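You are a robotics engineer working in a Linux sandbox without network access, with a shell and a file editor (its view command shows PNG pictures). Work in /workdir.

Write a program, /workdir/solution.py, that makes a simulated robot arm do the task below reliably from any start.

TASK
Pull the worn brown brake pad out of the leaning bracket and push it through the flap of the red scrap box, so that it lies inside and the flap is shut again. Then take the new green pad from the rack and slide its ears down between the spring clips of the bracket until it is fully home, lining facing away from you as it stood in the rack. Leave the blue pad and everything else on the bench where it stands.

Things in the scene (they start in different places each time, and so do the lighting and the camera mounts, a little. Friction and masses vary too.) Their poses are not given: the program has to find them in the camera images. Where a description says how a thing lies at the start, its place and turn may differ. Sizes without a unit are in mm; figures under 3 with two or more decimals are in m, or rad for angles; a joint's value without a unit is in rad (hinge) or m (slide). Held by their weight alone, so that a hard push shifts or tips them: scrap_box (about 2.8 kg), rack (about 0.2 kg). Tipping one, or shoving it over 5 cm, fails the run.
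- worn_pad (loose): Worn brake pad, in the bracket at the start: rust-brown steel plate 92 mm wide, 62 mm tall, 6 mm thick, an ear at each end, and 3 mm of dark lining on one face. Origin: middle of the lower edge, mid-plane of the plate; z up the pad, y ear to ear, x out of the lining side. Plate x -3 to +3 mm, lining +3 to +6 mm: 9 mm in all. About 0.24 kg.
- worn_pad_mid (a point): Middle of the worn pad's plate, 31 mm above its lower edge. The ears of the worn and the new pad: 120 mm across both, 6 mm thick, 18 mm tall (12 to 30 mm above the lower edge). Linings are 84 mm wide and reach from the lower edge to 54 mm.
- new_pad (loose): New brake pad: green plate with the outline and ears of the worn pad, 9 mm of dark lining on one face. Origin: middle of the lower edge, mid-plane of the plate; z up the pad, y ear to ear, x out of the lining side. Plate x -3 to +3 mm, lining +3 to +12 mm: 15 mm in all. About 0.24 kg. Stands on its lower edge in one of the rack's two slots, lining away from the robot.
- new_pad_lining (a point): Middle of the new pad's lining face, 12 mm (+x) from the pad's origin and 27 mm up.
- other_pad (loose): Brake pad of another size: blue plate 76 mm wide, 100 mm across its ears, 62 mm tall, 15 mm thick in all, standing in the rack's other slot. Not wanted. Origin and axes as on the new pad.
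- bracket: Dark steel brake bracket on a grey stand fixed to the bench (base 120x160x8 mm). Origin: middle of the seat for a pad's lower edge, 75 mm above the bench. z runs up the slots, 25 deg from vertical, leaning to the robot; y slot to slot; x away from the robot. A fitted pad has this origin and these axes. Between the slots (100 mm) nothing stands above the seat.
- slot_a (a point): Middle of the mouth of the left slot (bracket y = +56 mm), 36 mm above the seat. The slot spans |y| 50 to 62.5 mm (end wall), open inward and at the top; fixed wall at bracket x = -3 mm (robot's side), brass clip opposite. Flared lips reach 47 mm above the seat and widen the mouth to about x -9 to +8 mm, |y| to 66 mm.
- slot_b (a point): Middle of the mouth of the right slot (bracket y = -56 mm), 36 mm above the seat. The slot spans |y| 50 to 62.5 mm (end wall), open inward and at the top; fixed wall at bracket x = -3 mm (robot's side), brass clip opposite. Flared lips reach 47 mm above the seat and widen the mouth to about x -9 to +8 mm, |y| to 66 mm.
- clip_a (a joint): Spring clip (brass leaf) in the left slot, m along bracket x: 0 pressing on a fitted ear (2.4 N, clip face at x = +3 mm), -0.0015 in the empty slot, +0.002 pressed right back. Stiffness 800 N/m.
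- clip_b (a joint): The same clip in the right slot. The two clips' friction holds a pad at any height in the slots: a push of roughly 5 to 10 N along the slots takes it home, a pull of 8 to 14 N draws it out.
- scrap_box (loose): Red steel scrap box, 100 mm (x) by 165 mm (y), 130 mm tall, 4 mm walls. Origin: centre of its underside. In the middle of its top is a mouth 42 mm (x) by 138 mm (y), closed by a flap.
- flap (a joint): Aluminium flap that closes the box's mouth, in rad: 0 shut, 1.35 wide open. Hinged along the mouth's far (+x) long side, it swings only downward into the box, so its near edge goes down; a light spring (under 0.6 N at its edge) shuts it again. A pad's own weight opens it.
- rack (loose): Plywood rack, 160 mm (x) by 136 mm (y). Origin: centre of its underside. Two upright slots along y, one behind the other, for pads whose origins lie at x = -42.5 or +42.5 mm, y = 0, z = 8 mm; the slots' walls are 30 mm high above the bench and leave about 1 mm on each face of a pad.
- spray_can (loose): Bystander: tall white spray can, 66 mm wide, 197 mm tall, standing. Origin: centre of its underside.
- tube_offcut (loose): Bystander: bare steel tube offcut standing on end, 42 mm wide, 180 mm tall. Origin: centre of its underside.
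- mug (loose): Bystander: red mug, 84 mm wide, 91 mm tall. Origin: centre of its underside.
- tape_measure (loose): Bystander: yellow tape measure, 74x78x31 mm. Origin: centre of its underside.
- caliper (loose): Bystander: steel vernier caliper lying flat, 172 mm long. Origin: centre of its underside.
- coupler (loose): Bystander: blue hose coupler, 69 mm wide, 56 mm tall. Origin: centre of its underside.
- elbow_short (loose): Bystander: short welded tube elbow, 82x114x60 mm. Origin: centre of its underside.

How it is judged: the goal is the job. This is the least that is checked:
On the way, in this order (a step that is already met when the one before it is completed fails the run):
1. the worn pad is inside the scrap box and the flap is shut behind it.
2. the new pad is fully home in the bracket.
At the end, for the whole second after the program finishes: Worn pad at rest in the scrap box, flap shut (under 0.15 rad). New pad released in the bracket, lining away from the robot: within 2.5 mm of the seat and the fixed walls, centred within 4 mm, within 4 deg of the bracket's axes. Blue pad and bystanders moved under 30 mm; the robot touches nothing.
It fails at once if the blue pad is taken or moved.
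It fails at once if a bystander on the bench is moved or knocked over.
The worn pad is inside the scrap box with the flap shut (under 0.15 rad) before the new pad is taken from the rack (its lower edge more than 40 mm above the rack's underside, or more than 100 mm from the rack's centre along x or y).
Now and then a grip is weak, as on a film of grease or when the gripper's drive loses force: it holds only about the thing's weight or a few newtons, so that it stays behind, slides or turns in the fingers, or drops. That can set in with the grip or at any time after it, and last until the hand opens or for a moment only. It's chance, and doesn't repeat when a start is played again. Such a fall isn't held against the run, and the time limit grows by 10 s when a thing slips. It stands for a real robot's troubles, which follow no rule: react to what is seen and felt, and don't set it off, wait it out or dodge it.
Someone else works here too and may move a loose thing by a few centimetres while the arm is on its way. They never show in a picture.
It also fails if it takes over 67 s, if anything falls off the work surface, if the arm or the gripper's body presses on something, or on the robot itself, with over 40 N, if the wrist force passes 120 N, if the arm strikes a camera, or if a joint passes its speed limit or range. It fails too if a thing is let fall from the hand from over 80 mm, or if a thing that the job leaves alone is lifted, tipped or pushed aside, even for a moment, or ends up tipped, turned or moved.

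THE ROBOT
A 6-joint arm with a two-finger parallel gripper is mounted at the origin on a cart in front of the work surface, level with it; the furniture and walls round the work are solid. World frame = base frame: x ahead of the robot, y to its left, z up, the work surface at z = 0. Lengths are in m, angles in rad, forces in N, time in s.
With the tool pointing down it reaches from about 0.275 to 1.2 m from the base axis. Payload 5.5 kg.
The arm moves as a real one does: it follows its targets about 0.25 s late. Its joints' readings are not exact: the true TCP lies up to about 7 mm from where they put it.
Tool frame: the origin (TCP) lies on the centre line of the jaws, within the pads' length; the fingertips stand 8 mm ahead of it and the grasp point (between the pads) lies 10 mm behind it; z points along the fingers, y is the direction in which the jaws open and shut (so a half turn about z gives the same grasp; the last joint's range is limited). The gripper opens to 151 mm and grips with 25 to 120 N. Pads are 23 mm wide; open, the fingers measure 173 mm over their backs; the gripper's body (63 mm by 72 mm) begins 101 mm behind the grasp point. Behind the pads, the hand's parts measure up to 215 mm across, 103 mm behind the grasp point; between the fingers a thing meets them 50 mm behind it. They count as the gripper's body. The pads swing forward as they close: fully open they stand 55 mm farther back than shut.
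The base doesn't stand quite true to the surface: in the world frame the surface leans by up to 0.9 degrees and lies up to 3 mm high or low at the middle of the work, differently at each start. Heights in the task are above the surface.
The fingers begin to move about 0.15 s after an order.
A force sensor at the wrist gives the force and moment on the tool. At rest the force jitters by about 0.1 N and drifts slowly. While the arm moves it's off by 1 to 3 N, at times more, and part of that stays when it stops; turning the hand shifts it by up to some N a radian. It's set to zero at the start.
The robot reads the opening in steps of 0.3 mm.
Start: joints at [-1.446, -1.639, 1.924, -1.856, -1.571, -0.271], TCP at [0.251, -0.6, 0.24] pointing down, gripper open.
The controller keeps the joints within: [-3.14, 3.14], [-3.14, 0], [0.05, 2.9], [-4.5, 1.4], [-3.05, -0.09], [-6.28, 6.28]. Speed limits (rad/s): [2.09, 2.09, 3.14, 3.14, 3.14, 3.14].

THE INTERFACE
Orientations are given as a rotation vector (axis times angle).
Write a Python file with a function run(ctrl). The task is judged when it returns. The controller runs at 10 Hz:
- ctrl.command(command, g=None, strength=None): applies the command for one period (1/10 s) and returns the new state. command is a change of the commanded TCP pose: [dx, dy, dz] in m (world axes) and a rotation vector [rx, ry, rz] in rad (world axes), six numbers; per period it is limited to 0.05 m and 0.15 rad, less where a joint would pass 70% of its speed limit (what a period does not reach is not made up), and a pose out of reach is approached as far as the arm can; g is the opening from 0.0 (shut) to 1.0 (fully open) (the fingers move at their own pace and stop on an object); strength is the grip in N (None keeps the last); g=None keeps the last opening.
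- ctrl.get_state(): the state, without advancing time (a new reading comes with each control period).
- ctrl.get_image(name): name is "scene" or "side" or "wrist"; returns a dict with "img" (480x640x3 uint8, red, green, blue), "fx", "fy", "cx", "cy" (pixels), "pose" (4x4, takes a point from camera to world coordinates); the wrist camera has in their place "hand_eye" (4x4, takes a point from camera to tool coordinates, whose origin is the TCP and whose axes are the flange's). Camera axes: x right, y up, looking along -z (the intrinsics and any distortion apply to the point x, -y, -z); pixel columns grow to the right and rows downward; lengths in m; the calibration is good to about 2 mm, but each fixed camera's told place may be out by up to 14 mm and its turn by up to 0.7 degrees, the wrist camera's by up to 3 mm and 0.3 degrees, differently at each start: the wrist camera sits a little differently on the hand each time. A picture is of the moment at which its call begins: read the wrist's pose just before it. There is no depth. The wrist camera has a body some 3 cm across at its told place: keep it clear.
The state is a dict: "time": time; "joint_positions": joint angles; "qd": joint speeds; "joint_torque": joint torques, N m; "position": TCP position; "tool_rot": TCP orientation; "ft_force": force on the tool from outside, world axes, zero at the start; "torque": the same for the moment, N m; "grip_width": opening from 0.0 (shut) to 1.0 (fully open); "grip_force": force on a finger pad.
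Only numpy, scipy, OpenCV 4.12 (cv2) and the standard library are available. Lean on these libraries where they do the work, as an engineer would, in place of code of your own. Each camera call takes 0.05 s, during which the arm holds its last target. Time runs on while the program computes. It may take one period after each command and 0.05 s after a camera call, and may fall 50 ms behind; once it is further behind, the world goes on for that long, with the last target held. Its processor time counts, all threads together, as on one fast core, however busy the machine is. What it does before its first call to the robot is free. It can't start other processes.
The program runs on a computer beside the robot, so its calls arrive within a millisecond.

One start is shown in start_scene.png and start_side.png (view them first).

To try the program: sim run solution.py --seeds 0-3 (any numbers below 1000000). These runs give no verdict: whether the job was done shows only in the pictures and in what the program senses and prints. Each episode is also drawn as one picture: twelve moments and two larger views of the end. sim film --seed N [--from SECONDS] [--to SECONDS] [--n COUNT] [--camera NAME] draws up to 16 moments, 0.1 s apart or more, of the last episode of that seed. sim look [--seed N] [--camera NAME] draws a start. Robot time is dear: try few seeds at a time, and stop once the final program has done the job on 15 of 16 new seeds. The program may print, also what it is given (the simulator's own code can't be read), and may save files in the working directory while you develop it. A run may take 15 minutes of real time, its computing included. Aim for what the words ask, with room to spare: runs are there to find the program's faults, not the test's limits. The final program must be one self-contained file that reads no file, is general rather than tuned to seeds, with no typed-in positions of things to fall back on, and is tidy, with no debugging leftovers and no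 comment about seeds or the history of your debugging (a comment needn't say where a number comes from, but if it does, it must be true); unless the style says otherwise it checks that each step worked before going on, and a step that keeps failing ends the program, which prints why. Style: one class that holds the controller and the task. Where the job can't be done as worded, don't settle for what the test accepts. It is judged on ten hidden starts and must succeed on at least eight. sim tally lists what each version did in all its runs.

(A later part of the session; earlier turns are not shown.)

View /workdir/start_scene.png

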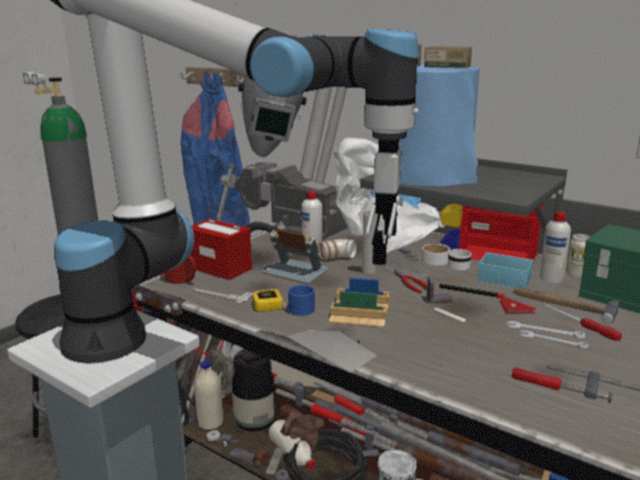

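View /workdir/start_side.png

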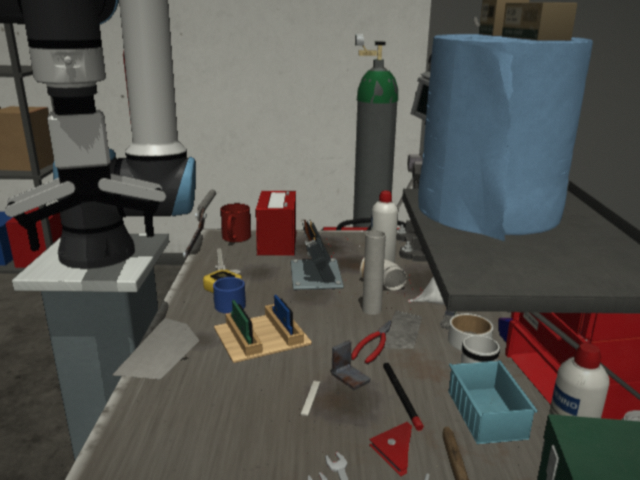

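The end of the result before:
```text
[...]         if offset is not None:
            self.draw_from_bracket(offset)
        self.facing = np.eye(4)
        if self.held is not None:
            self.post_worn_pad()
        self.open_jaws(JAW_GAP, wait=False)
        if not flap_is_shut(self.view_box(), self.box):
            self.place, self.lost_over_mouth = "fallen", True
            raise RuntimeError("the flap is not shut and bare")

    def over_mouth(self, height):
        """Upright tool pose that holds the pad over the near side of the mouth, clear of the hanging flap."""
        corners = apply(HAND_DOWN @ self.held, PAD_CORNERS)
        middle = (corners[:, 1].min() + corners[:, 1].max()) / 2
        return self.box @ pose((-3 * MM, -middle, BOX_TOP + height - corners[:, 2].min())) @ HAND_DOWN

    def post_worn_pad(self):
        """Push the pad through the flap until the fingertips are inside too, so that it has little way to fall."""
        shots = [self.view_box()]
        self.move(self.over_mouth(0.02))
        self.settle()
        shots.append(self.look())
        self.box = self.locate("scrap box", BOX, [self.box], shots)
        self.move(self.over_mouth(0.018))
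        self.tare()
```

```bash
cd /workdir; wc -l dev/src.py; sed -n 1,520p dev/src.py
```

```bash
cd /workdir; sed -n 520,1100p dev/src.py; cat dev/wrap.py
```

```text
987 dev/src.py
"""Brake pad change: scrap the worn pad, then fit the new one.

Everything is found with the wrist camera, by fitting block models to the outlines of their paint.
The last millimetres are done by feel. Poses are 4x4 matrices; lengths are in m unless marked.
"""
from collections import Counter
from types import SimpleNamespace

import cv2
import numpy as np
from scipy.optimize import least_squares
from scipy.spatial.transform import Rotation

MM = 1e-3
X, Y, Z = np.eye(3)
inv, norm = np.linalg.inv, np.linalg.norm


# ---------------------------------------------------------------- poses

def pose(position=(0, 0, 0), rotvec=(0, 0, 0)):
    out = np.eye(4)
    out[:3, :3] = Rotation.from_rotvec(rotvec).as_matrix()
    out[:3, 3] = position
    return out


def apply(a, points):
    return np.asarray(points) @ a[:3, :3].T + a[:3, 3]


def stepped(a, step):
    """Pose a, moved by step[:3] and turned about its own origin by step[3:], both in world axes."""
    out = pose(rotvec=step[3:]) @ a
    out[:3, 3] = a[:3, 3] + step[:3]
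    return out


def difference(a, b):
    """The step that takes pose a to pose b."""
    return np.r_[b[:3, 3] - a[:3, 3], Rotation.from_matrix(b[:3, :3] @ a[:3, :3].T).as_rotvec()]


def backed(tool, distance):
    """A tool pose, drawn back along the fingers."""
    return tool @ pose(-distance * Z)


def heading(direction):
    """Yaw, within a quarter turn of zero, of a thing whose y axis lies along the direction."""
    return (np.arctan2(-direction[0], direction[1]) + np.pi / 2) % np.pi - np.pi / 2


def hand_yaw(tool):
    """Turn of the jaws' axis from where it is in HAND_DOWN, over a range that the last joint can follow."""
    return (np.arctan2(-tool[1, 1], -tool[0, 1]) + 2.2) % (2 * np.pi) - 2.2


# ---------------------------------------------------------------- the robot and the things

FULL_OPENING = 151 * MM
FINGER_LINK = 80 * MM           # the fingertips swing on an arc of this radius
FINGERTIP = 8 * MM              # how far they stand ahead of the TCP
JAW_GAP = 42 * MM               # opening with which a pad is approached
GRIP_FORCE = 35                 # N: low, so that a pad gives in the fingers before the wrist is overloaded
EDGE_GAP = 102 * MM             # opening with which a fallen pad's side edges are approached
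EDGE_TILT = np.radians(42)      # of the hand against a pad that it stands in the bracket by its edges
EDGE_FORCE = 50                 # N: the fingers hold only the corners of a fallen pad
TALLEST = 0.2                   # nothing on the bench stands higher
TRAVEL_HEIGHT = TALLEST + 0.05  # of the TCP, so that a held pad passes over everything
HAND_DOWN = pose(rotvec=np.pi * (X - Y) / np.sqrt(2))    # jaws along x, camera on the right
SWEEP = ((0.52, -0.42, 0.36), (0.62, 0.16, 0.36))        # camera pass over the work area
TRIES = 3                       # how often the same setback may happen in one stage

LEAN = np.radians(25)
PAD_HEIGHT = 62 * MM
PLATE_WIDTH = 92 * MM
BOX_TOP = 130 * MM
LIPS_TOP = 47 * MM              # over the seat
EARS_ENTER = 35 * MM            # height of a pad over its seat at which the ears reach the lips

# How far a guessed pose may be out: along, then about, x, y and z.
ON_BENCH = np.array([0.03, 0.03, 0.006, 0.01, 0.01, 0.3])
IN_SLOTS = np.array([0.004, 0.003, 0.02, 0.1, 0.1, 0.03])
FALLEN = np.array([0.03, 0.03, 0.02, 0.2, 0.2, 0.3])
BY_EDGES = np.array([0.004, 0.0005, 0.004, 0.01, 0.1, 0.01])

PLAIN, PAINTED, UNKNOWN = range(3)


def make_model(colour, blocks, spacing):
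    """A thing made of blocks (kind, x range, y range, z range, in mm), with points along their edges."""
    spans = np.array([block[1:] for block in blocks], float) * MM
    kinds = np.array([block[0] for block in blocks])
    points, axes = [], []
    for span in spans[kinds != UNKNOWN]:
        for i in range(3):
            j, k = (i + 1) % 3, (i + 2) % 3
            count = max(2, round((span[i, 1] - span[i, 0]) / spacing))
            for a in span[j]:
                for b in span[k]:
                    edge = np.empty((count, 3))
                    edge[:, i] = np.linspace(*span[i], count + 2)[1:-1]
                    edge[:, j], edge[:, k] = a, b
                    points.append(edge)
                    axes += [i] * count
    return SimpleNamespace(colour=colour, spans=spans, kinds=kinds, points=np.vstack(points), axes=np.array(axes))


def make_pad(name, colour, lining, depth):
    """A pad with `lining` mm of lining, to be pinched with the fingertips `depth` mm below its top."""
    blocks = [(PAINTED, (-3, 3), (-46, 46), (0, 62)),
              (PAINTED, (-3, 3), (-60, 60), (12, 30)),
              (PLAIN, (3, 3 + lining), (-40, 40), (1, 53.5))]
    bracket = [(UNKNOWN, (-12, 14), (48, 70), (-10, 48)),
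               (UNKNOWN, (-12, 14), (-70, -48), (-10, 48)),
               (UNKNOWN, (-14, 20), (-70, 70), (-20, 2))]
    rack = [(UNKNOWN, (-12, 21), (-68, 68), (-8, 23))]
    return SimpleNamespace(
        name=name, colour=colour, thickness=(6 + lining) * MM,
        pinch=pose((lining / 2 * MM, 0, PAD_HEIGHT - depth * MM + FINGERTIP)) @ HAND_DOWN,
        bare=make_model(colour, blocks, 3 * MM),
        fitted=make_model(colour, blocks + bracket, 3 * MM),
        racked=make_model(colour, blocks + rack, 3 * MM))


WORN = make_pad("worn pad", "brown", lining=3, depth=20)
NEW = make_pad("new pad", "green", lining=9, depth=30)
PAD_CORNERS = np.array([(0, side * y, z) for side in (-1, 1) for y, z in ((46, 0), (46, 62), (60, 12), (60, 30))]) * MM
BOX = make_model("red", [(PAINTED, (-50, 50), (-82.5, 82.5), (0, 130)),
                         (UNKNOWN, (-21, 21), (-69, 69), (129, 130.01))], 6 * MM)


def finger_swing(gap):
    """How much farther back the fingertips stand at an opening than when shut."""
    return FINGER_LINK - np.sqrt(FINGER_LINK ** 2 - gap ** 2 / 4)


def edge_grip(tilt, depth):
    """Tool pose that grips a lying pad by its side edges, leaning by `tilt` over its top edge.

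    It is given in the pad's frame, turned so that x points up. The fingertips' lowest corners lie
    `depth` under the middle of the plate and near its top, which leaves the ears free to enter the slots.
    """
    tool = pose((-depth, 0, (57 - 5 * tilt) * MM))
    tool[:3, :3] = np.c_[np.sin(tilt) * X - np.cos(tilt) * Z, -Y, -np.cos(tilt) * X - np.sin(tilt) * Z]
    return tool @ pose((11.5 * MM, 0, finger_swing(PLATE_WIDTH) - FINGERTIP))


# Points on the hand, opened for an edge grip, from its sections (half sizes along x and y, at z; in mm).
OPEN_HAND = np.array([(a, b, z) for x, y, z in ((11, 62, -35), (13, 89, -55), (15, 82, -85), (20, 68, -110),
                                                (36, 42, -130), (36, 42, -165), (36, 42, -200))
                      for a in (-x, x) for b in np.linspace(-y, y, 9) if z < -100 or abs(b) > 50]) * MM


def fingertip_model(gap):
    y = gap / 2 / MM
    return make_model("black", [(PAINTED, (-11.5, 11.5), (y, y + 11), (-30, 8)),
                                (PAINTED, (-11.5, 11.5), (-y - 11, -y), (-30, 8)),
                                (UNKNOWN, (-13, 13), (-60, 60), (-60, -24))], 1.5 * MM)


# ---------------------------------------------------------------- vision
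# A shot is a picture with its camera's pose (x right, y down, z ahead) and the part the hand leaves free.

def colour_mask(shot, colour):
    """Where the picture shows a paint (255, else 0), in shadow and under glare too."""
    if colour not in shot.masks:
        r, g, b = cv2.split(cv2.GaussianBlur(shot.img.astype(np.float32), (3, 3), 0.5))
        if colour == "green":
            mask = (g > r - 3) & (g > b + 3) & (2 * g - r - b > 0.22 * g + 2) & (r < 220)
        elif colour == "brown":
            mask = (r - g > 0.2 * r + 2) & (g - b > 0.14 * (r - b)) & (g - b < 0.45 * (r - b))
        elif colour == "red":
            mask = (r - g > 0.38 * r + 3) & (np.abs(g - b) < 0.14 * (r - b))
        else:
            mask = np.maximum(np.maximum(r, g), b) < 55
        shot.masks[colour] = mask.astype(np.uint8) * 255
    return shot.masks[colour]


def project(shot, points):
    local = apply(inv(shot.camera), points)
    return local[:, :2] / local[:, 2:] * shot.focal + shot.centre


def rays(shot, pixels):
    return np.c_[(pixels - shot.centre) / shot.focal, np.ones(len(pixels))] @ shot.camera[:3, :3].T


def seen_from(frame, shot):
    """The same shot, with the camera's pose given in another frame."""
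    return SimpleNamespace(**{**vars(shot), "camera": inv(frame) @ shot.camera})


def hand_mask(shot, gap):
    """The part of the picture that the fingertips, their links and the gripper's body leave free."""
    free = np.full(shot.img.shape[:2], 255, np.uint8)
    y, back = gap / 2 / MM, finger_swing(gap) / MM
    parts = [[(13, y - 1, y + 13, 10 - back), (13, y - 1, y + 13, -28 - back)],
             [(13, y + 3, y + 38, -25 - back), (20, 5, 40, -110)],
             [(22, 0, 40, -108), (22, 0, 40, -160)]]
    for sections in parts:
        for side in (-1, 1):
            corners = [(a, side * b, z) for x, y0, y1, z in sections for a in (-x, x) for b in (y0, y1)]
            pixels = project(shot, apply(shot.tool, np.array(corners) * MM))
            cv2.fillConvexPoly(free, cv2.convexHull(pixels.astype(np.int32)), 0)
    return free


def kind_seen(model, where, shot, pixels, depths):
    """The kind of the first block along each pixel's ray; unknown blocks count only up to the given depths."""
    ray = rays(shot, pixels) @ where[:3, :3] + 1e-12
    eye = apply(inv(where), shot.camera[:3, 3])
    a = (model.spans[:, :, 0] - eye) / ray[:, None]
    b = (model.spans[:, :, 1] - eye) / ray[:, None]
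    enter, leave = np.minimum(a, b).max(2), np.maximum(a, b).min(2)
    enter[(enter > leave) | ((model.kinds == UNKNOWN) & (enter > depths[:, None]))] = np.inf
    return np.where(np.isfinite(enter.min(1)), model.kinds[enter.argmin(1)], PLAIN)


def outline(model, where, shot):
    """Indices of the model points on the visible border of the paint, and their outward normals in the picture."""
    pixels = project(shot, apply(where, model.points))
    along = project(shot, apply(where, model.points + np.eye(3)[model.axes] * MM)) - pixels
    normals = along[:, ::-1] * (1, -1) / (norm(along, axis=1, keepdims=True) + 1e-9)
    index = np.flatnonzero(((pixels > 3) & (pixels < np.array(shot.free.shape[::-1]) - 4)).all(1))
    cols, rows = np.round(pixels[index]).astype(int).T
    index = index[shot.free[rows, cols] > 0]
    pixels, normals = pixels[index], normals[index]
    depths = apply(inv(shot.camera) @ where, model.points[index])[:, 2] + 2 * MM
    kinds = np.array([kind_seen(model, where, shot, pixels + d * normals, depths)
                      for d in (-2.5, -0.02, 0.02, 2.5)]).T
    outward = (kinds == (PAINTED, PAINTED, PLAIN, PLAIN)).all(1)
    inward = (kinds == (PLAIN, PLAIN, PAINTED, PAINTED)).all(1)
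    normals[inward] *= -1
    return index[outward | inward], normals[outward | inward]


def profiles(img, pixels, normals, steps):
    grid = (pixels[:, None] + steps[:, None] * normals[:, None]).astype(np.float32)
    return cv2.remap(img, grid, None, cv2.INTER_LINEAR).astype(float)


def border_offsets(shot, colour, pixels, normals, reach):
    """Distance along each normal to the nearest place where the paint ends; inf if none is within reach."""
    steps = np.arange(-reach, reach + 0.5)
    paint = profiles(colour_mask(shot, colour), pixels, normals, steps) > 127
    ends = np.where(paint[:, :-1] & ~paint[:, 1:], steps[:-1] + 0.5, np.inf)
    rough = ends[np.arange(len(pixels)), np.abs(ends).argmin(1)]
    # Within a pixel, the border lies where the inner and the outer colour are evenly mixed.
    colours = profiles(shot.img, pixels + np.clip(rough, -reach, reach)[:, None] * normals, normals,
                       np.arange(-1.75, 2, 0.5))
    change = colours[:, :1] - colours[:, -1:]
    inner = ((colours - colours[:, -1:]) * change).sum(2) / (np.square(change).sum(2) + 1e-6)
    return rough + 0.5 * np.clip(inner, 0, 1).sum(1) - 2


def fit(model, guess, shots, spread, reaches=(24, 16, 10, 6, 4, 3, 3)):
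    """Fit the model's outline to the shots by robust Gauss-Newton steps, searching ever fewer pixels.

    Returns the pose and a score: the share of the outline that lies where the pose puts it, with the
    edges of each direction counting alike, so that a thing shifted along its long edges scores badly.
    """
    where, prior, score = guess, np.diag(1 / np.square(spread)), 0.0
    for reach in reaches:
        slopes, offsets, axes = [], [], []
        for shot in shots:
            index, normals = outline(model, where, shot)
            if len(index) == 0:
                continue
            points = apply(where, model.points[index])
            pixels = project(shot, points)
            slope = np.stack([((project(shot, points + axis * 1e-5) - pixels) * normals).sum(1) / 1e-5
                              for axis in (X, Y, Z)], 1)
            slopes.append(np.c_[slope, np.cross(points - where[:3, 3], slope)])
            offsets.append(border_offsets(shot, model.colour, pixels, normals, reach))
            axes.append(model.axes[index])
        if sum(map(len, offsets)) < 25:
            return where, 0.0
        slopes, offsets, axes = np.vstack(slopes), np.concatenate(offsets), np.concatenate(axes)
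        counts = np.bincount(axes, minlength=3)
        shares = np.bincount(axes, np.abs(offsets) < 1.8, minlength=3) / np.maximum(counts, 1)
        score = np.average(shares, weights=np.minimum(counts, 12))
        found = np.isfinite(offsets)
        slopes, offsets, step = slopes[found], offsets[found], np.zeros(6)
        for scale in (reach / 2, reach / 3, reach / 4):
            weights = 0.3 / (1 + np.square((offsets - slopes @ step) / scale)) ** 2 / max(1, reach / 4) ** 2
            weighted = slopes.T * weights
            step = np.linalg.solve(weighted @ slopes + prior, weighted @ offsets + prior @ difference(where, guess))
        where = stepped(where, step)
    return where, score


def best_fit(model, guesses, shots, spread, least=0.7):
    """The best of the fits from several guesses (or the first that is beyond doubt); None if none is good."""
    best, best_score = None, least
    for guess in guesses:
        where, score = fit(model, guess, shots, spread)
        if score > best_score:
            best, best_score = where, score
        if score > 0.93:
            break
    LOG('fit', model.colour, best, best_score, shots, model)
    return best


def search(model, guesses, shots, spread):
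    """Pose and score of the best fit to any one of the shots, from the guesses that a function makes in it."""
    return max((fit(model, guess, [shot], spread, (16, 10, 6, 4, 3)) for shot in shots for guess in guesses(shot)),
               key=lambda result: result[1], default=(None, 0))


def around(where):
    """Guesses for a thing that may have been pushed a few centimetres."""
    offsets = sorted(((x, y, 0) for x in np.linspace(-0.05, 0.05, 5) for y in np.linspace(-0.05, 0.05, 5)), key=norm)
    return [pose(offset) @ where for offset in offsets]


def footprints(shot, colour, height, holes=False):
    """Level pose, length and width of each patch of a paint (or hole in one), taken to lie at a height."""
    contours, tree = cv2.findContours(colour_mask(shot, colour) & shot.free, cv2.RETR_CCOMP, cv2.CHAIN_APPROX_SIMPLE)
    for contour, links in zip(contours, tree[0] if contours else ()):
        if (links[3] >= 0) == holes and cv2.contourArea(contour) > 60:
            ray, eye = rays(shot, contour[:, 0].astype(float)), shot.camera[:3, 3]
            flat = eye[:2] + ray[:, :2] * ((height - eye[2]) / ray[:, 2:])
            corners = cv2.boxPoints(cv2.minAreaRect((flat / MM).astype(np.float32))) * MM
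            short, long = sorted(np.diff(corners[:3], axis=0), key=norm)
            yield pose((*corners.mean(0), height), heading(long) * Z), norm(long), norm(short)


def box_guesses(shot):
    """The flap is a hole of known size in the red paint."""
    return [patch @ pose(-BOX_TOP * Z) for patch, length, width in footprints(shot, "red", BOX_TOP, holes=True)
            if 0.115 < length < 0.155 and 0.028 < width < 0.052]


def bracket_guesses(shot):
    return [patch @ pose(rotvec=-LEAN * Y) @ pose(-0.044 * Z)
            for patch, length, width in footprints(shot, WORN.colour, 0.115) if 0.075 < length < 0.15 and width < 0.07]


def rack_guesses(shot):
    return [patch @ pose(-0.042 * Z)
            for patch, length, width in footprints(shot, NEW.colour, 0.05) if 0.085 < length < 0.15 and width < 0.06]


def fallen_guesses(shot, pad):
    """Either way round, and lying, leaning or standing, at the height that gives the patch a pad's length."""
    eye = shot.camera[:3, 3]
    for patch, length, width in footprints(shot, pad.colour, 0.005):
        if 0.1 < length < 0.18 and width < 0.8 * length:
            patch[:3, 3] = eye + (patch[:3, 3] - eye) * min(1, 0.123 / length)
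            for pitch in np.radians((-90, 90, -45, 45, 0)):
                for turn in (0, np.pi):
                    yield patch @ pose(rotvec=turn * Z) @ pose(rotvec=pitch * Y) @ pose(-PAD_HEIGHT / 2 * Z)


def levelled(where):
    """A pad that seems to lie within a few degrees of flat is taken to lie flat."""
    turn = np.cross(where[:3, 0] * np.sign(where[2, 0]), Z)
    middle = pose(PAD_HEIGHT / 2 * Z)
    return stepped(where @ middle, np.r_[0, 0, 0, turn]) @ inv(middle) if norm(turn) < 0.12 else where


def seen_to_be_free(points, close_shots, other_shots, pad_points):
    """Which points are in the open: some picture shows the bench, the low rack or a lying pad behind them."""
    shots = close_shots + other_shots
    tints = [-np.diff(np.log1p(cv2.GaussianBlur(shot.img, (5, 5), 1.2).astype(np.float32)), axis=2) for shot in shots]
    bench = np.median([tint[:240:4, 200:460:4] for tint in tints], axis=(0, 1, 2))
    free = points[:, 2] > TALLEST
    for i, (shot, tint) in enumerate(zip(shots, tints)):
        low = cv2.inRange(tint - bench, (-0.025, -0.05), (0.07, 0.05)) | cv2.inRange(tint, (0.06, 0.24), (0.3, 0.48))
        if i < len(close_shots):        # in these the pad was seen, so nothing stands in front of it
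            cv2.fillConvexPoly(low, cv2.convexHull(project(shot, pad_points).astype(np.int32)), 255)
        low = cv2.morphologyEx(low, cv2.MORPH_CLOSE, np.ones((5, 5))) & shot.free
        low = cv2.erode(low, np.ones((3, 3)))
        free |= cv2.remap(low, project(shot, points)[None].astype(np.float32), None, cv2.INTER_NEAREST)[0] > 0
    return free


def flap_is_shut(shot, box):
    """Whether bare aluminium fills the box's mouth."""
    points = np.array([(x, y, BOX_TOP) for x in np.linspace(-0.014, 0.014, 7) for y in np.linspace(-0.06, 0.06, 21)])
    cols, rows = np.round(project(shot, apply(box, points))).astype(int).T
    colours = shot.img[np.clip(rows, 0, shot.img.shape[0] - 1), np.clip(cols, 0, shot.img.shape[1] - 1)]
    return np.mean((colours.min(1) > 0.7 * colours.max(1)) & (colours.max(1) > 50)) > 0.95


def pose_in_hand(shot, pad, expected):
    """Pose in the tool frame of a pinched pad, which the camera sees edge-on as a strip of paint.

    The two ends of the strip tell how far the pad has slid and turned from where it is expected.
    """
    shot = seen_from(shot.tool, shot)
    columns = project(shot, [(0, expected[1, 3], z) for z in (-0.03, 0.06)])[:, 0]
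    band = colour_mask(shot, pad.colour)[:, int(columns.min()) - 4:int(columns.max()) + 5]
    rows = np.flatnonzero(np.count_nonzero(band, axis=1) >= 4)
    strip = max(np.split(rows, np.flatnonzero(np.diff(rows) > 8) + 1), key=len)
    if len(strip) < 60:
        return None

    def slipped(slip):
        return pose((slip[0], 0, slip[1]), slip[2] * Y) @ expected

    def misses(slip):
        ends = project(shot, apply(slipped(slip), PAD_CORNERS))[:, 1]
        return np.array([ends.min() + 1.5 - strip[0], ends.max() - strip[-1]])

    LOG('hold', misses(np.zeros(3)))
    if (np.abs(misses(np.zeros(3))) < (4, 5)).all():
        return expected
    spread = np.array([0.002, 0.012, 0.12])
    slip = least_squares(lambda s: np.r_[misses(s), s / spread], np.zeros(3), x_scale=spread).x
    LOG('slipped', slip)
    return slipped(slip)


# ---------------------------------------------------------------- the task

class PadChanger:
    """Holds the controller and does the job. A step that goes wrong raises RuntimeError and is tried again."""

    def __init__(self, ctrl):
        self.ctrl = ctrl
        self.state = ctrl.get_state()
        self.target = self.tool()           # the commanded TCP pose
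        self.opening, self.strength = None, GRIP_FORCE
        self.force_zero = np.zeros(3)
        self.camera_shift = np.zeros(3)     # correction of the wrist camera's told place
        self.bracket = self.box = None
        self.rack = None                    # pose of the new pad standing in it
        self.bracket_measured = False       # from close by, with the worn pad still home
        self.pad = None                     # the pad being worked on
        self.place = None                   # where it was last: "bracket", "rack", "box" or "fallen"
        self.facing = np.eye(4)             # how it is turned in the bracket
        self.held = None                    # its pose in the tool frame while it is in the hand
        self.lost_over_mouth = False

    def run(self):
        try:
            self.persist("find the work", self.survey)
            self.pad, self.place = WORN, "bracket"
            self.persist("scrap the worn pad", self.scrap_worn_pad)
            self.pad, self.place = NEW, "rack"
            self.persist("fit the new pad", self.fit_new_pad)
            print("Done: the worn pad is in the scrap box and the new pad is home.")
        except RuntimeError as failure:
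            print(f"Giving up: {failure}.")

    def persist(self, name, stage):
        setbacks = Counter()
        while True:
            try:
                return stage()
            except RuntimeError as setback:
                print(f"{self.state['time']:.1f} s, trying to {name}: {setback}.")
                self.withdraw()
                setbacks[str(setback)] += 1
                if setbacks[str(setback)] == TRIES:
                    raise RuntimeError(f"could not {name}: {setback}, {TRIES} times") from None

    # ------------------------------------------------------------ senses

    def tool(self):
        return pose(self.state["position"], self.state["tool_rot"])

    def gap(self):
        return self.state["grip_width"] * FULL_OPENING

    def force(self):
        """Force on the hand since the last tare, in tool axes."""
        return (self.state["ft_force"] - self.force_zero) @ self.target[:3, :3]

    def tare(self):
        self.force_zero = self.state["ft_force"].copy()

    def look(self):
        self.state = self.ctrl.get_state()
        view = self.ctrl.get_image("wrist")
        mount = pose(self.camera_shift) @ view["hand_eye"] @ np.diag([1, -1, -1, 1])
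        shot = SimpleNamespace(img=view["img"], masks={}, tool=self.tool(), camera=self.tool() @ mount,
                               focal=np.array([view["fx"], view["fy"]]), centre=np.array([view["cx"], view["cy"]]))
        shot.free = hand_mask(shot, self.gap())
        LOG('shot', shot, self.state)
        return shot

    # ------------------------------------------------------------ motion

    def step(self, target=None):
        """One control period towards the target. Notices when a held pad is gone."""
        change = np.zeros(6) if target is None else difference(self.target, target)
        change /= max(1, norm(change[:3]) / 0.048, norm(change[3:]) / 0.14)
        self.state = self.ctrl.command(change, self.opening, self.strength)
        self.target = stepped(self.target, change)
        if self.held is not None and self.gap() < 1.5 * MM:
            self.note_loss()
            raise RuntimeError(f"the {self.pad.name} slipped out of the fingers")

    def note_loss(self):
        """Decide where to look first for a pad that has just left the hand."""
        here = self.state["position"]
        self.held = None
        self.lost_over_mouth = (np.abs(apply(inv(self.box), here)[:2]) < (0.025, 0.08)).all()
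        if norm(here - self.bracket[:3, 3]) < 0.13:
            self.place = "bracket"
        elif self.pad is NEW and norm(here - self.rack[:3, 3]) < 0.13:
            self.place = "rack"
        else:
            self.place = "fallen"

    def wait(self, periods):
        for _ in range(periods):
            self.step()

    def path(self, goal, speed):
        """Targets along a straight line with soft ends, slow enough for the wrist and the base joint."""
        change = difference(self.target, goal)
        wrists = [backed(end, 0.4)[:3, 3] for end in (self.target, goal)]
        seconds = max(norm(change[:3]) / speed, norm(change[3:]) / 1.1,
```

```text
        seconds = max(norm(change[:3]) / speed, norm(change[3:]) / 1.1,
                      norm(wrists[1] - wrists[0]) / min(norm(wrist[:2]) for wrist in wrists))
        periods = max(1, int(np.ceil(seconds * 10)))
        pace = np.convolve(np.ones(periods), np.ones(min(periods, 3)))
        return [stepped(self.target, change * done) for done in np.cumsum(pace) / pace.sum()]

    def move(self, goal, speed=0.42):
        for target in self.path(goal, speed):
            self.step(target)

    def settle(self, within=1 * MM):
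        """Wait for the arm to arrive, and make up whatever the controller cut from the commands."""
        goal = self.target
        for _ in range(25):
            error = difference(self.tool(), goal)
            if norm(error[:3]) + 0.1 * norm(error[3:]) < within:
                return
            self.step()
            if np.abs(self.state["qd"]).max() < 0.004 and norm(difference(self.tool(), goal)[:3]) > 1.5 * MM:
                LOG('resync', difference(self.tool(), goal)[:3])
                self.target = self.tool()
                self.move(goal, 0.1)
        raise RuntimeError("the arm does not reach its target")

    def travel(self, goal, within=2 * MM):
        """Go up, across and down to the goal. An empty hand takes a short way without rising all the way."""
        turn = hand_yaw(goal) - hand_yaw(self.target)
        far = norm(goal[:2, 3] - self.target[:2, 3]) > 0.12 or abs(turn) > 0.8 or self.held is not None
        height = TRAVEL_HEIGHT if far else min(TRAVEL_HEIGHT, goal[2, 3] - 0.02)
        if self.target[2, 3] < height - 5 * MM:
            self.move(pose((height - self.target[2, 3]) * Z) @ self.target)
        above = pose(max(0, height - goal[2, 3]) * Z) @ goal
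        if abs(turn) > 2.6:
            self.move(stepped(self.target, np.r_[(above - self.target)[:3, 3], turn * Z] / 2))
        self.move(above)
        if height > goal[2, 3]:
            self.move(goal)
        self.settle(within)

    def slide(self, distance, speed, limit, watch=None, axis=Z):
        """Move along an axis of the tool, yielding sideways. Stops and returns False at a force limit (N)."""
        periods = max(1, int(np.ceil(abs(distance) / speed * 10)))
        for _ in range(periods):
            self.yield_step(distance / periods, axis)
            if -np.sign(distance) * self.force() @ axis > limit:
                self.halt(axis)
                return False
            if watch:
                watch()
        return True

    def yield_step(self, advance=0.0, axis=Z):
        sideways = self.force() - (self.force() @ axis) * axis
        give = min(max(norm(sideways) - 2.5, 0) * 0.06 * MM, 0.6 * MM)
        self.step(self.target @ pose(advance * axis + give * sideways / (norm(sideways) + 1e-9)))

    def halt(self, axis=Z):
        """Take back the part of a slide that the arm has not yet made."""
        self.step(self.target @ pose(((inv(self.target) @ self.tool())[:3, 3] @ axis) * axis))

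    def withdraw(self):
        """After a setback, draw back from whatever is near."""
        if self.target[2, 3] < TRAVEL_HEIGHT - 0.03:
            try:
                self.move(backed(self.target, 0.05), 0.12)
            except RuntimeError as setback:
                print(f"While drawing back: {setback}.")

    # ------------------------------------------------------------ fingers

    def open_jaws(self, gap, wait=True):
        self.held, self.opening = None, gap / FULL_OPENING
        for _ in range(10 if wait else 0):
            self.step()
            if abs(self.gap() - gap) < 1.5 * MM:
                break

    def close_jaws(self, width, strength):
        """Close on something of a known width, giving way to it meanwhile. A weak grip is taken afresh."""
        for _ in range(TRIES):
            self.opening, self.strength = 0.0, strength
            for _ in range(8):
                self.yield_step()
                if self.state["grip_force"] > 0.7 * strength:
                    break
            self.yield_step()
            if not -12 * MM < self.gap() - width < 2 * MM or self.gap() < 1.5 * MM:
                self.open_jaws(width + 0.015)
                raise RuntimeError(f"the fingers missed the {self.pad.name}")
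            if self.state["grip_force"] > 0.7 * strength:
                return
            self.open_jaws(width + 6 * MM)
        raise RuntimeError("the grip stays weak")

    def pinch(self):
        self.close_jaws(self.pad.thickness, GRIP_FORCE)
        self.held = inv(self.pad.pinch)

    def check_hold(self):
        """Update where the pinched pad sits in the hand from a picture, and return that picture."""
        shot = self.look()
        seen = pose_in_hand(shot, self.pad, self.held)
        if seen is not None:
            self.held = seen
        return shot

    # ------------------------------------------------------------ finding things

    def sweep(self):
        """Pictures from a pass over the work area."""
        start, end = (pose(point) @ HAND_DOWN for point in SWEEP)
        if abs(self.target[1, 3] - end[1, 3]) < abs(self.target[1, 3] - start[1, 3]):
            start, end = end, start
        self.move(start)
        shots = []
        for i, target in enumerate(self.path(end, 0.45)):
            self.step(target)
            if i % 2:
                shots.append(self.look())
        self.settle(0.02)
        return shots + [self.look()]

    def survey(self):
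        self.open_jaws(JAW_GAP, wait=False)
        shots = self.sweep()
        self.calibrate_camera(shots)
        found = []
        for name, model, guesses in (("worn pad", WORN.fitted, bracket_guesses), ("scrap box", BOX, box_guesses),
                                     ("new pad", NEW.racked, rack_guesses)):
            where, score = search(model, guesses, shots, ON_BENCH)
            LOG('survey', name, where, score)
            if score < 0.7:
                raise RuntimeError(f"the {name} is not to be seen")
            found.append(where)
        self.bracket, self.box, self.rack = found

    def calibrate_camera(self, shots):
        """Correct the camera's told place on the hand by where the fingertips appear."""
        in_hand = [seen_from(shot.tool, shot) for shot in shots[1::2]]
        for shot in in_hand:
            shot.free = np.ones_like(shot.free)
        tips, score = fit(fingertip_model(self.gap()), pose(-finger_swing(self.gap()) * Z), in_hand,
                          np.array([3e-3, 3e-3, 1e-4, 1e-4, 1e-4, 1e-4]), (8, 6, 4, 3))
        if score > 0.3:
            self.camera_shift -= tips[:3, 3] * (1, 1, 0)
        LOG('cal', self.camera_shift, score)

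    def locate(self, name, model, guesses, shots):
        where = best_fit(model, guesses, shots, ON_BENCH)
        if where is None:
            raise RuntimeError(f"the {name} is not where it was")
        return where

    def confirm(self, name, model, where):
        """Check in a fresh picture that nobody has moved a thing."""
        now, score = fit(model, where, [self.look()], ON_BENCH * (1, 1, 0.1, 0.1, 0.1, 0.1), (16, 8, 4, 3))
        LOG('conf', (now - where)[:3, 3], score)
        if score < 0.6 or norm((now - where)[:2, 3]) > 4 * MM:
            self.halt()
            raise RuntimeError(f"the {name} has moved")

    def view_bracket(self):
        level = pose(apply(self.bracket, 0.044 * Z) + (0.01, 0, 0.115), heading(self.bracket[:2, 1]) * Z)
        self.travel(level @ self.facing @ pose(0.04 * Y) @ HAND_DOWN)
        return self.look()

    def view_box(self):
        self.travel(self.box @ pose((0, 0.07, TRAVEL_HEIGHT)) @ HAND_DOWN, 3 * MM)
        shot = self.look() if self.held is None else self.check_hold()
        self.box = self.locate("scrap box", BOX, [*box_guesses(shot), *around(self.box)], [shot])
        return shot

    def hover(self, where):
        """Put the open fingers just above a standing pad and take a picture."""
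        self.move(where @ pose((PAD_HEIGHT + 0.022 + FINGERTIP - self.pad.pinch[2, 3]) * Z) @ self.pad.pinch)
        self.settle()
        return self.look()

    def pad_in_bracket(self, shots):
        """Pose, in the bracket's frame, of the pad at any height in the slots or lolling in their lips."""
        guesses = [pose(height * Z, -loll * Y) @ self.facing
                   for height, loll in ((0, 0), (0.013, 0), (0.026, 0), (0.022, 0.35), (0.022, -0.45))]
        offset = best_fit(self.pad.fitted, guesses, [seen_from(self.bracket, shot) for shot in shots], IN_SLOTS)
        if offset is None:
            self.place = "fallen"
            raise RuntimeError(f"the {self.pad.name} is not in the bracket")
        return offset

    # ------------------------------------------------------------ taking a standing pad

    def reach_and_pinch(self, where, watch=None):
        """From just above the pad, go down over it and close the fingers."""
        goal = where @ self.pad.pinch
        distance = -(inv(goal) @ self.target)[2, 3]
        self.move(backed(goal, distance), 0.1)
        if self.gap() < JAW_GAP - 5 * MM:
            raise RuntimeError("the fingers did not open")
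        self.tare()
        if not (self.slide(0.028, 0.07, 10, watch) and self.slide(distance - 0.028, 0.1, 10)):
            raise RuntimeError(f"the fingers met something on their way to the {self.pad.name}")
        self.settle(2 * MM)
        self.pinch()

    def lift_out(self, distance, still_in):
        """Draw the pinched pad out. If the grip fades within the first `still_in`, leave the pad where it is."""
        start = self.state["position"]

        def watch_grip():
            if self.state["grip_force"] < 0.4 * GRIP_FORCE and norm(self.state["position"] - start) < still_in:
                self.halt()
                self.open_jaws(JAW_GAP)
                raise RuntimeError(f"the grip on the {self.pad.name} went weak")

        if not self.slide(-distance, 0.07, 40, watch_grip):
            self.open_jaws(JAW_GAP)
            raise RuntimeError(f"the {self.pad.name} sticks")
        self.wait(1)

    def grip_in_bracket(self):
        """Pinch the pad that stands in the bracket, and return its pose in the bracket's frame."""
        self.open_jaws(JAW_GAP, wait=False)
        shots = [self.view_bracket()]
        if self.bracket_measured:
            shots.append(self.hover(self.bracket @ self.pad_in_bracket(shots)))
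            offset = self.pad_in_bracket(shots)
        else:
            self.bracket = self.locate(WORN.name, WORN.fitted, [self.bracket], shots)
            shots.append(self.hover(self.bracket))
            self.bracket = self.locate(WORN.name, WORN.fitted, [self.bracket], shots)
            self.bracket_measured, offset = True, np.eye(4)
        self.reach_and_pinch(self.bracket @ offset)
        return offset

    def draw_from_bracket(self, offset):
        self.lift_out(EARS_ENTER + 0.02 - offset[2, 3], 0.018 - offset[2, 3])

    def take_from_rack(self):
        self.open_jaws(JAW_GAP, wait=False)
        self.travel(self.rack @ pose((-0.11, 0.05, 0.21)) @ HAND_DOWN)
        shots = [self.look()]
        where = best_fit(NEW.racked, [self.rack, *rack_guesses(shots[0])], shots, ON_BENCH)
        if where is None:
            self.place = "fallen"
            raise RuntimeError("the new pad is not in the rack")
        self.rack = where
        self.move(self.rack @ pose(0.17 * Z) @ NEW.pinch)
        shots.append(self.hover(self.rack))
        self.rack = self.locate(NEW.name, NEW.racked, [self.rack], shots)
        self.reach_and_pinch(self.rack, lambda: self.confirm("rack", NEW.racked, self.rack))
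        self.lift_out(0.035, 0.012)

    # ------------------------------------------------------------ picking up a fallen pad

    def recover_fallen(self):
        """Find the pad. One that stands is pinched; one that lies is stood in the bracket to be pinched there."""
        self.open_jaws(JAW_GAP, wait=False)
        overview = self.sweep()
        where, score = search(self.pad.bare, lambda shot: fallen_guesses(shot, self.pad), overview, FALLEN)
        LOG('fallen', where, score)
        if score < 0.4:
            if self.pad is WORN and self.lost_over_mouth:
                self.place = "box"
                return
            raise RuntimeError(f"the fallen {self.pad.name} is not to be seen")
        self.lost_over_mouth = False
        middle = apply(where, PAD_HEIGHT / 2 * Z)
        shots = []
        for aside in (-0.12, -0.01):
            self.travel(pose((middle[0] + aside, middle[1] + 0.07, TRAVEL_HEIGHT)) @ HAND_DOWN)
            shots.append(self.look())
        where = self.locate_fallen([where, *fallen_guesses(shots[0], self.pad)], shots)
        if where[2, 2] > 0.95:
            self.travel(backed(where @ self.pad.pinch, 0.1))
            self.reach_and_pinch(self.locate_fallen([where], shots + [self.hover(where)]))
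            self.lift_out(0.035, 0.012)
        else:
            self.pick_by_edges(where, shots, overview)

    def locate_fallen(self, guesses, shots):
        where = best_fit(self.pad.bare, guesses, shots, FALLEN, least=0.5)
        if where is None:
            raise RuntimeError(f"cannot tell how the fallen {self.pad.name} lies")
        return levelled(where)

    def pick_by_edges(self, where, shots, overview):
        """Lift a lying pad with the hand upright, as there is little room on the bench for a leaning one."""
        lining_up = where[2, 0] > 0
        self.facing = pose(rotvec=(0 if lining_up else np.pi) * Z)
        depth = (6 * MM if lining_up else self.pad.thickness) - 4 * MM
        tilt = min(np.arcsin(where[2, 2]), EDGE_TILT) if where[2, 2] > 0.25 else 0.0
        grip = self.facing @ edge_grip(tilt, depth)
        free = seen_to_be_free(apply(where @ grip, OPEN_HAND), shots, overview, apply(where, self.pad.bare.points))
        LOG('free', free.mean(), (OPEN_HAND[~free]*1e3).astype(int).tolist())
        if (where @ grip)[2, 2] > -0.87 or not free.all():
            raise RuntimeError(f"there is no room to pick up the fallen {self.pad.name}")
        self.open_jaws(EDGE_GAP, wait=False)
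        self.travel(backed(where @ grip, 0.07))
        where = self.locate_fallen([where], shots + [self.look()])
        self.move(backed(where @ grip, 0.02), 0.12)
        self.grip_edges(where, grip)
        if tilt < EDGE_TILT - 0.2:
            self.regrip_on_box(self.facing @ edge_grip(EDGE_TILT, depth), depth)
        self.stand_in_bracket()

    def grip_edges(self, where, grip):
        """Feel for the ground beside the pad, close on its side edges, lift it and see how it sits in the hand."""
        self.settle(2 * MM)
        self.tare()
        swing = finger_swing(self.gap()) - finger_swing(PLATE_WIDTH - 2 * MM)     # still to come as they close
        distance = swing - (inv(where @ grip) @ self.target)[2, 3]
        touched = not (self.slide(max(distance - 5 * MM, 0), 0.04, 6) and self.slide(0.012, 0.007, 5))
        LOG('touch', touched, inv(where @ grip) @ self.tool(), swing)
        self.move(backed(self.target, swing + (0 if touched else 5 * MM)), 0.05)
        self.settle()
        self.close_jaws(PLATE_WIDTH, EDGE_FORCE)
        self.held = inv(grip)
        self.move(pose(0.04 * Z) @ self.target, 0.15)
        shot = self.look()
        seen = best_fit(self.pad.bare, [self.held], [seen_from(shot.tool, shot)], BY_EDGES, least=0.4)
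        if seen is not None:
            LOG('edge', inv(self.held) @ seen)
            self.held = seen

    def regrip_on_box(self, grip, depth):
        """Lay the pad across the top of the box, where there is room, and change to a leaning grip."""
        lying = self.box @ pose((0, -PAD_HEIGHT / 2, BOX_TOP + depth + 1 * MM))
        lying[:3, :3] = lying[:3, :3] @ np.c_[Z, X, Y]
        self.travel(pose(0.012 * Z) @ lying @ self.facing @ inv(self.held))
        self.tare()
        down = -Z @ self.target[:3, :3]
        if self.slide(0.006, 0.03, 4, axis=down) and self.slide(0.014, 0.008, 4, axis=down):
            raise RuntimeError("the top of the box was not felt")
        where = levelled(self.tool() @ self.held)
        self.place = "fallen"
        self.open_jaws(PLATE_WIDTH + 4 * MM)        # the fingertips still overlap the box's top
        self.move(backed(where @ grip, 4 * MM))
        self.grip_edges(where, grip)

    def stand_in_bracket(self):
        """Slide the pad in until the fingers are just over the lips, where the clips hold it, and let go."""
        self.travel(self.bracket @ pose((0.5 * MM, 0, EARS_ENTER + 0.012)) @ self.facing @ inv(self.held))
        self.tare()
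        tips = [(x, 0, FINGERTIP - finger_swing(PLATE_WIDTH)) for x in (-11.5 * MM, 11.5 * MM)]
        room = apply(inv(self.bracket) @ self.target, tips)[:, 2].min() - LIPS_TOP - 2 * MM
        if not self.slide(room, 0.022, 22, axis=-self.held[:3, 2]) and self.pad_height() > 0.017:
            self.move(pose(0.03 * self.bracket[:3, 2]) @ self.target, 0.06)
            raise RuntimeError("the ears did not enter the slots")
        self.wait(3)
        LOG('stood', self.pad_height())
        self.place = "bracket"
        self.open_jaws(EDGE_GAP)
        self.move(backed(self.target, 0.05), 0.15)

    def fetch(self):
        """Get the pad into the hand, unless it is there or in the box. Returns its pose in the bracket, if it is in it."""
        if self.held is not None and self.strength == EDGE_FORCE:
            self.stand_in_bracket()
        if self.held is None and self.place == "fallen":
            self.recover_fallen()
        if self.held is None and self.place == "rack":
            self.take_from_rack()
        if self.held is None and self.place == "bracket":
            return self.grip_in_bracket()
        return None

    # ------------------------------------------------------------ the worn pad

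    def scrap_worn_pad(self):
        offset = self.fetch()
        if offset is not None:
            self.draw_from_bracket(offset)
        self.facing = np.eye(4)
        if self.held is not None:
            self.post_worn_pad()
        self.open_jaws(JAW_GAP, wait=False)
        if not flap_is_shut(self.view_box(), self.box):
            self.place, self.lost_over_mouth = "fallen", True
            raise RuntimeError("the flap is not shut and bare")

    def over_mouth(self, height):
        """Upright tool pose that holds the pad over the near side of the mouth, clear of the hanging flap."""
        corners = apply(HAND_DOWN @ self.held, PAD_CORNERS)
        middle = (corners[:, 1].min() + corners[:, 1].max()) / 2
        return self.box @ pose((-3 * MM, -middle, BOX_TOP + height - corners[:, 2].min())) @ HAND_DOWN

    def post_worn_pad(self):
        """Push the pad through the flap until the fingertips are inside too, so that it has little way to fall."""
        shots = [self.view_box()]
        self.move(self.over_mouth(0.02))
        self.settle()
        shots.append(self.look())
        self.box = self.locate("scrap box", BOX, [self.box], shots)
        self.move(self.over_mouth(0.018))
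        self.tare()
        depth = (inv(self.box) @ self.target)[2, 3] - FINGERTIP - (BOX_TOP - 0.025)
        if not (self.slide(0.045, 0.07, 6, lambda: self.confirm("scrap box", BOX, self.box))
                and self.slide(depth - 0.045, 0.07, 8)):
            raise RuntimeError("the pad is blocked on its way through the flap")
        self.settle(2 * MM)
        self.place = "box"
        self.open_jaws(WORN.thickness + 4 * MM)
        self.wait(2)
        self.move(backed(self.target, 0.06), 0.2)

    # ------------------------------------------------------------ the new pad

    def fit_new_pad(self):
        offset = self.fetch()
        if offset is not None and norm(difference(np.eye(4), offset)[3:]) < np.radians(8):
            self.move(self.bracket @ pose(offset[2, 3] * Z) @ inv(self.held), 0.02)
        else:
            if offset is not None:
                self.draw_from_bracket(offset)
            self.bring_to_slots()
        self.push_home()
        self.check_home()

    def bring_to_slots(self):
        """Bring the pad's ears just over the lips, allowing for any slip in the fingers."""
        self.facing = np.eye(4)
        self.travel(self.bracket @ pose(0.08 * Z) @ inv(self.held), 0.01)
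        self.check_hold()
        self.move(self.bracket @ pose((0.5 * MM, 0, EARS_ENTER + 0.008)) @ inv(self.held))
        self.settle()
        self.tare()

    def pad_height(self):
        """Height over the seat at which the commanded pose puts the held pad."""
        return (inv(self.bracket) @ self.target @ self.held)[2, 3]

    def push_home(self):
        """Push until the seat is felt, creeping over the last stretch because it is very stiff, and let go."""
        for _ in range(TRIES):
            down = -self.held[:3, 2]
            free = self.slide(max(self.pad_height() - 6 * MM, 0), 0.03, 20, axis=down)
            if not free and self.pad_height() > 0.022:
                raise RuntimeError("the ears did not enter the slots")
            self.place = "bracket"
            if free:
                self.wait(2)
                free = self.slide(0.015, 0.006, 15, axis=down)
            LOG('seat', free, self.pad_height())
            if not free:
                # A firmer push squares a pad that has met the seat with one corner.
                self.wait(1)
                self.slide(3 * MM, 0.0025, 27, axis=down)
                LOG('seat2', self.pad_height())
                self.open_jaws(JAW_GAP)
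                return
            # No seat: the pad has slid in the fingers. They stay close round it while they take a fresh grip.
            self.open_jaws(NEW.thickness + 6 * MM)
            self.move(backed(self.target, 0.015), 0.08)
            self.settle()
            self.pinch()
            self.check_hold()
        self.open_jaws(JAW_GAP)
        raise RuntimeError("the seat was not felt")

    def check_home(self):
        self.move(backed(self.target, 0.04), 0.2)
        error = np.abs(difference(np.eye(4), self.pad_in_bracket([self.hover(self.bracket), self.view_bracket()])))
        if (error[:3] > np.array([2.5, 3.5, 2.5]) * MM).any() or norm(error[3:]) > np.radians(3):
            raise RuntimeError("the new pad is not fully home")


def run(ctrl):
    cv2.setNumThreads(1)
    PadChanger(ctrl).run()

import pickle as _pk, time as _tm, traceback as _tb
np.set_printoptions(precision=2,suppress=True,linewidth=200)
_L=[]; _T=[0]
def _show(w):
    return 'None' if w is None else f"{w[:3,3]*1e3} ypr {Rotation.from_matrix(w[:3,:3]).as_euler('ZYX',degrees=True)}"
def LOG(k,*a):
    if k in ('shot','conf'): _L.append((k,_T[0],a)); return
    _L.append((k,_T[0],a))
    print(f'{_T[0]:.1f}',k,*[_show(x) if getattr(x,'shape',0)==(4,4) else (x*1e3 if getattr(x,'shape',0)==(3,) else (round(x,3) if isinstance(x,float) else x)) for x in a[:3]])
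_step=PadChanger.step
def _st(self,*a,**k):
    try: return _step(self,*a,**k)
    finally:
        _T[0]=self.state['time']; _L.append(('step',_T[0],(self.target,self.state,np.r_[self.force_zero,0,0,0])))
PadChanger.step=_st
_run=run
def run(ctrl):
    name=f'data/r_{_tm.time():.3f}.pkl'
    try: _run(ctrl)
    except Exception: print(_tb.format_exc())
    finally:
        for k,t,a in _L:
            if k=='shot': a[0].masks={}
        keep=[a[0] for k,t,a in _L if k=='shot']
        for x in keep: x.free=None if len(keep)>50 else x.free
        for x in keep[:max(0,len(keep)-45)]: x.img=None
        _pk.dump(_L,open(name,'wb')); print(name)
```

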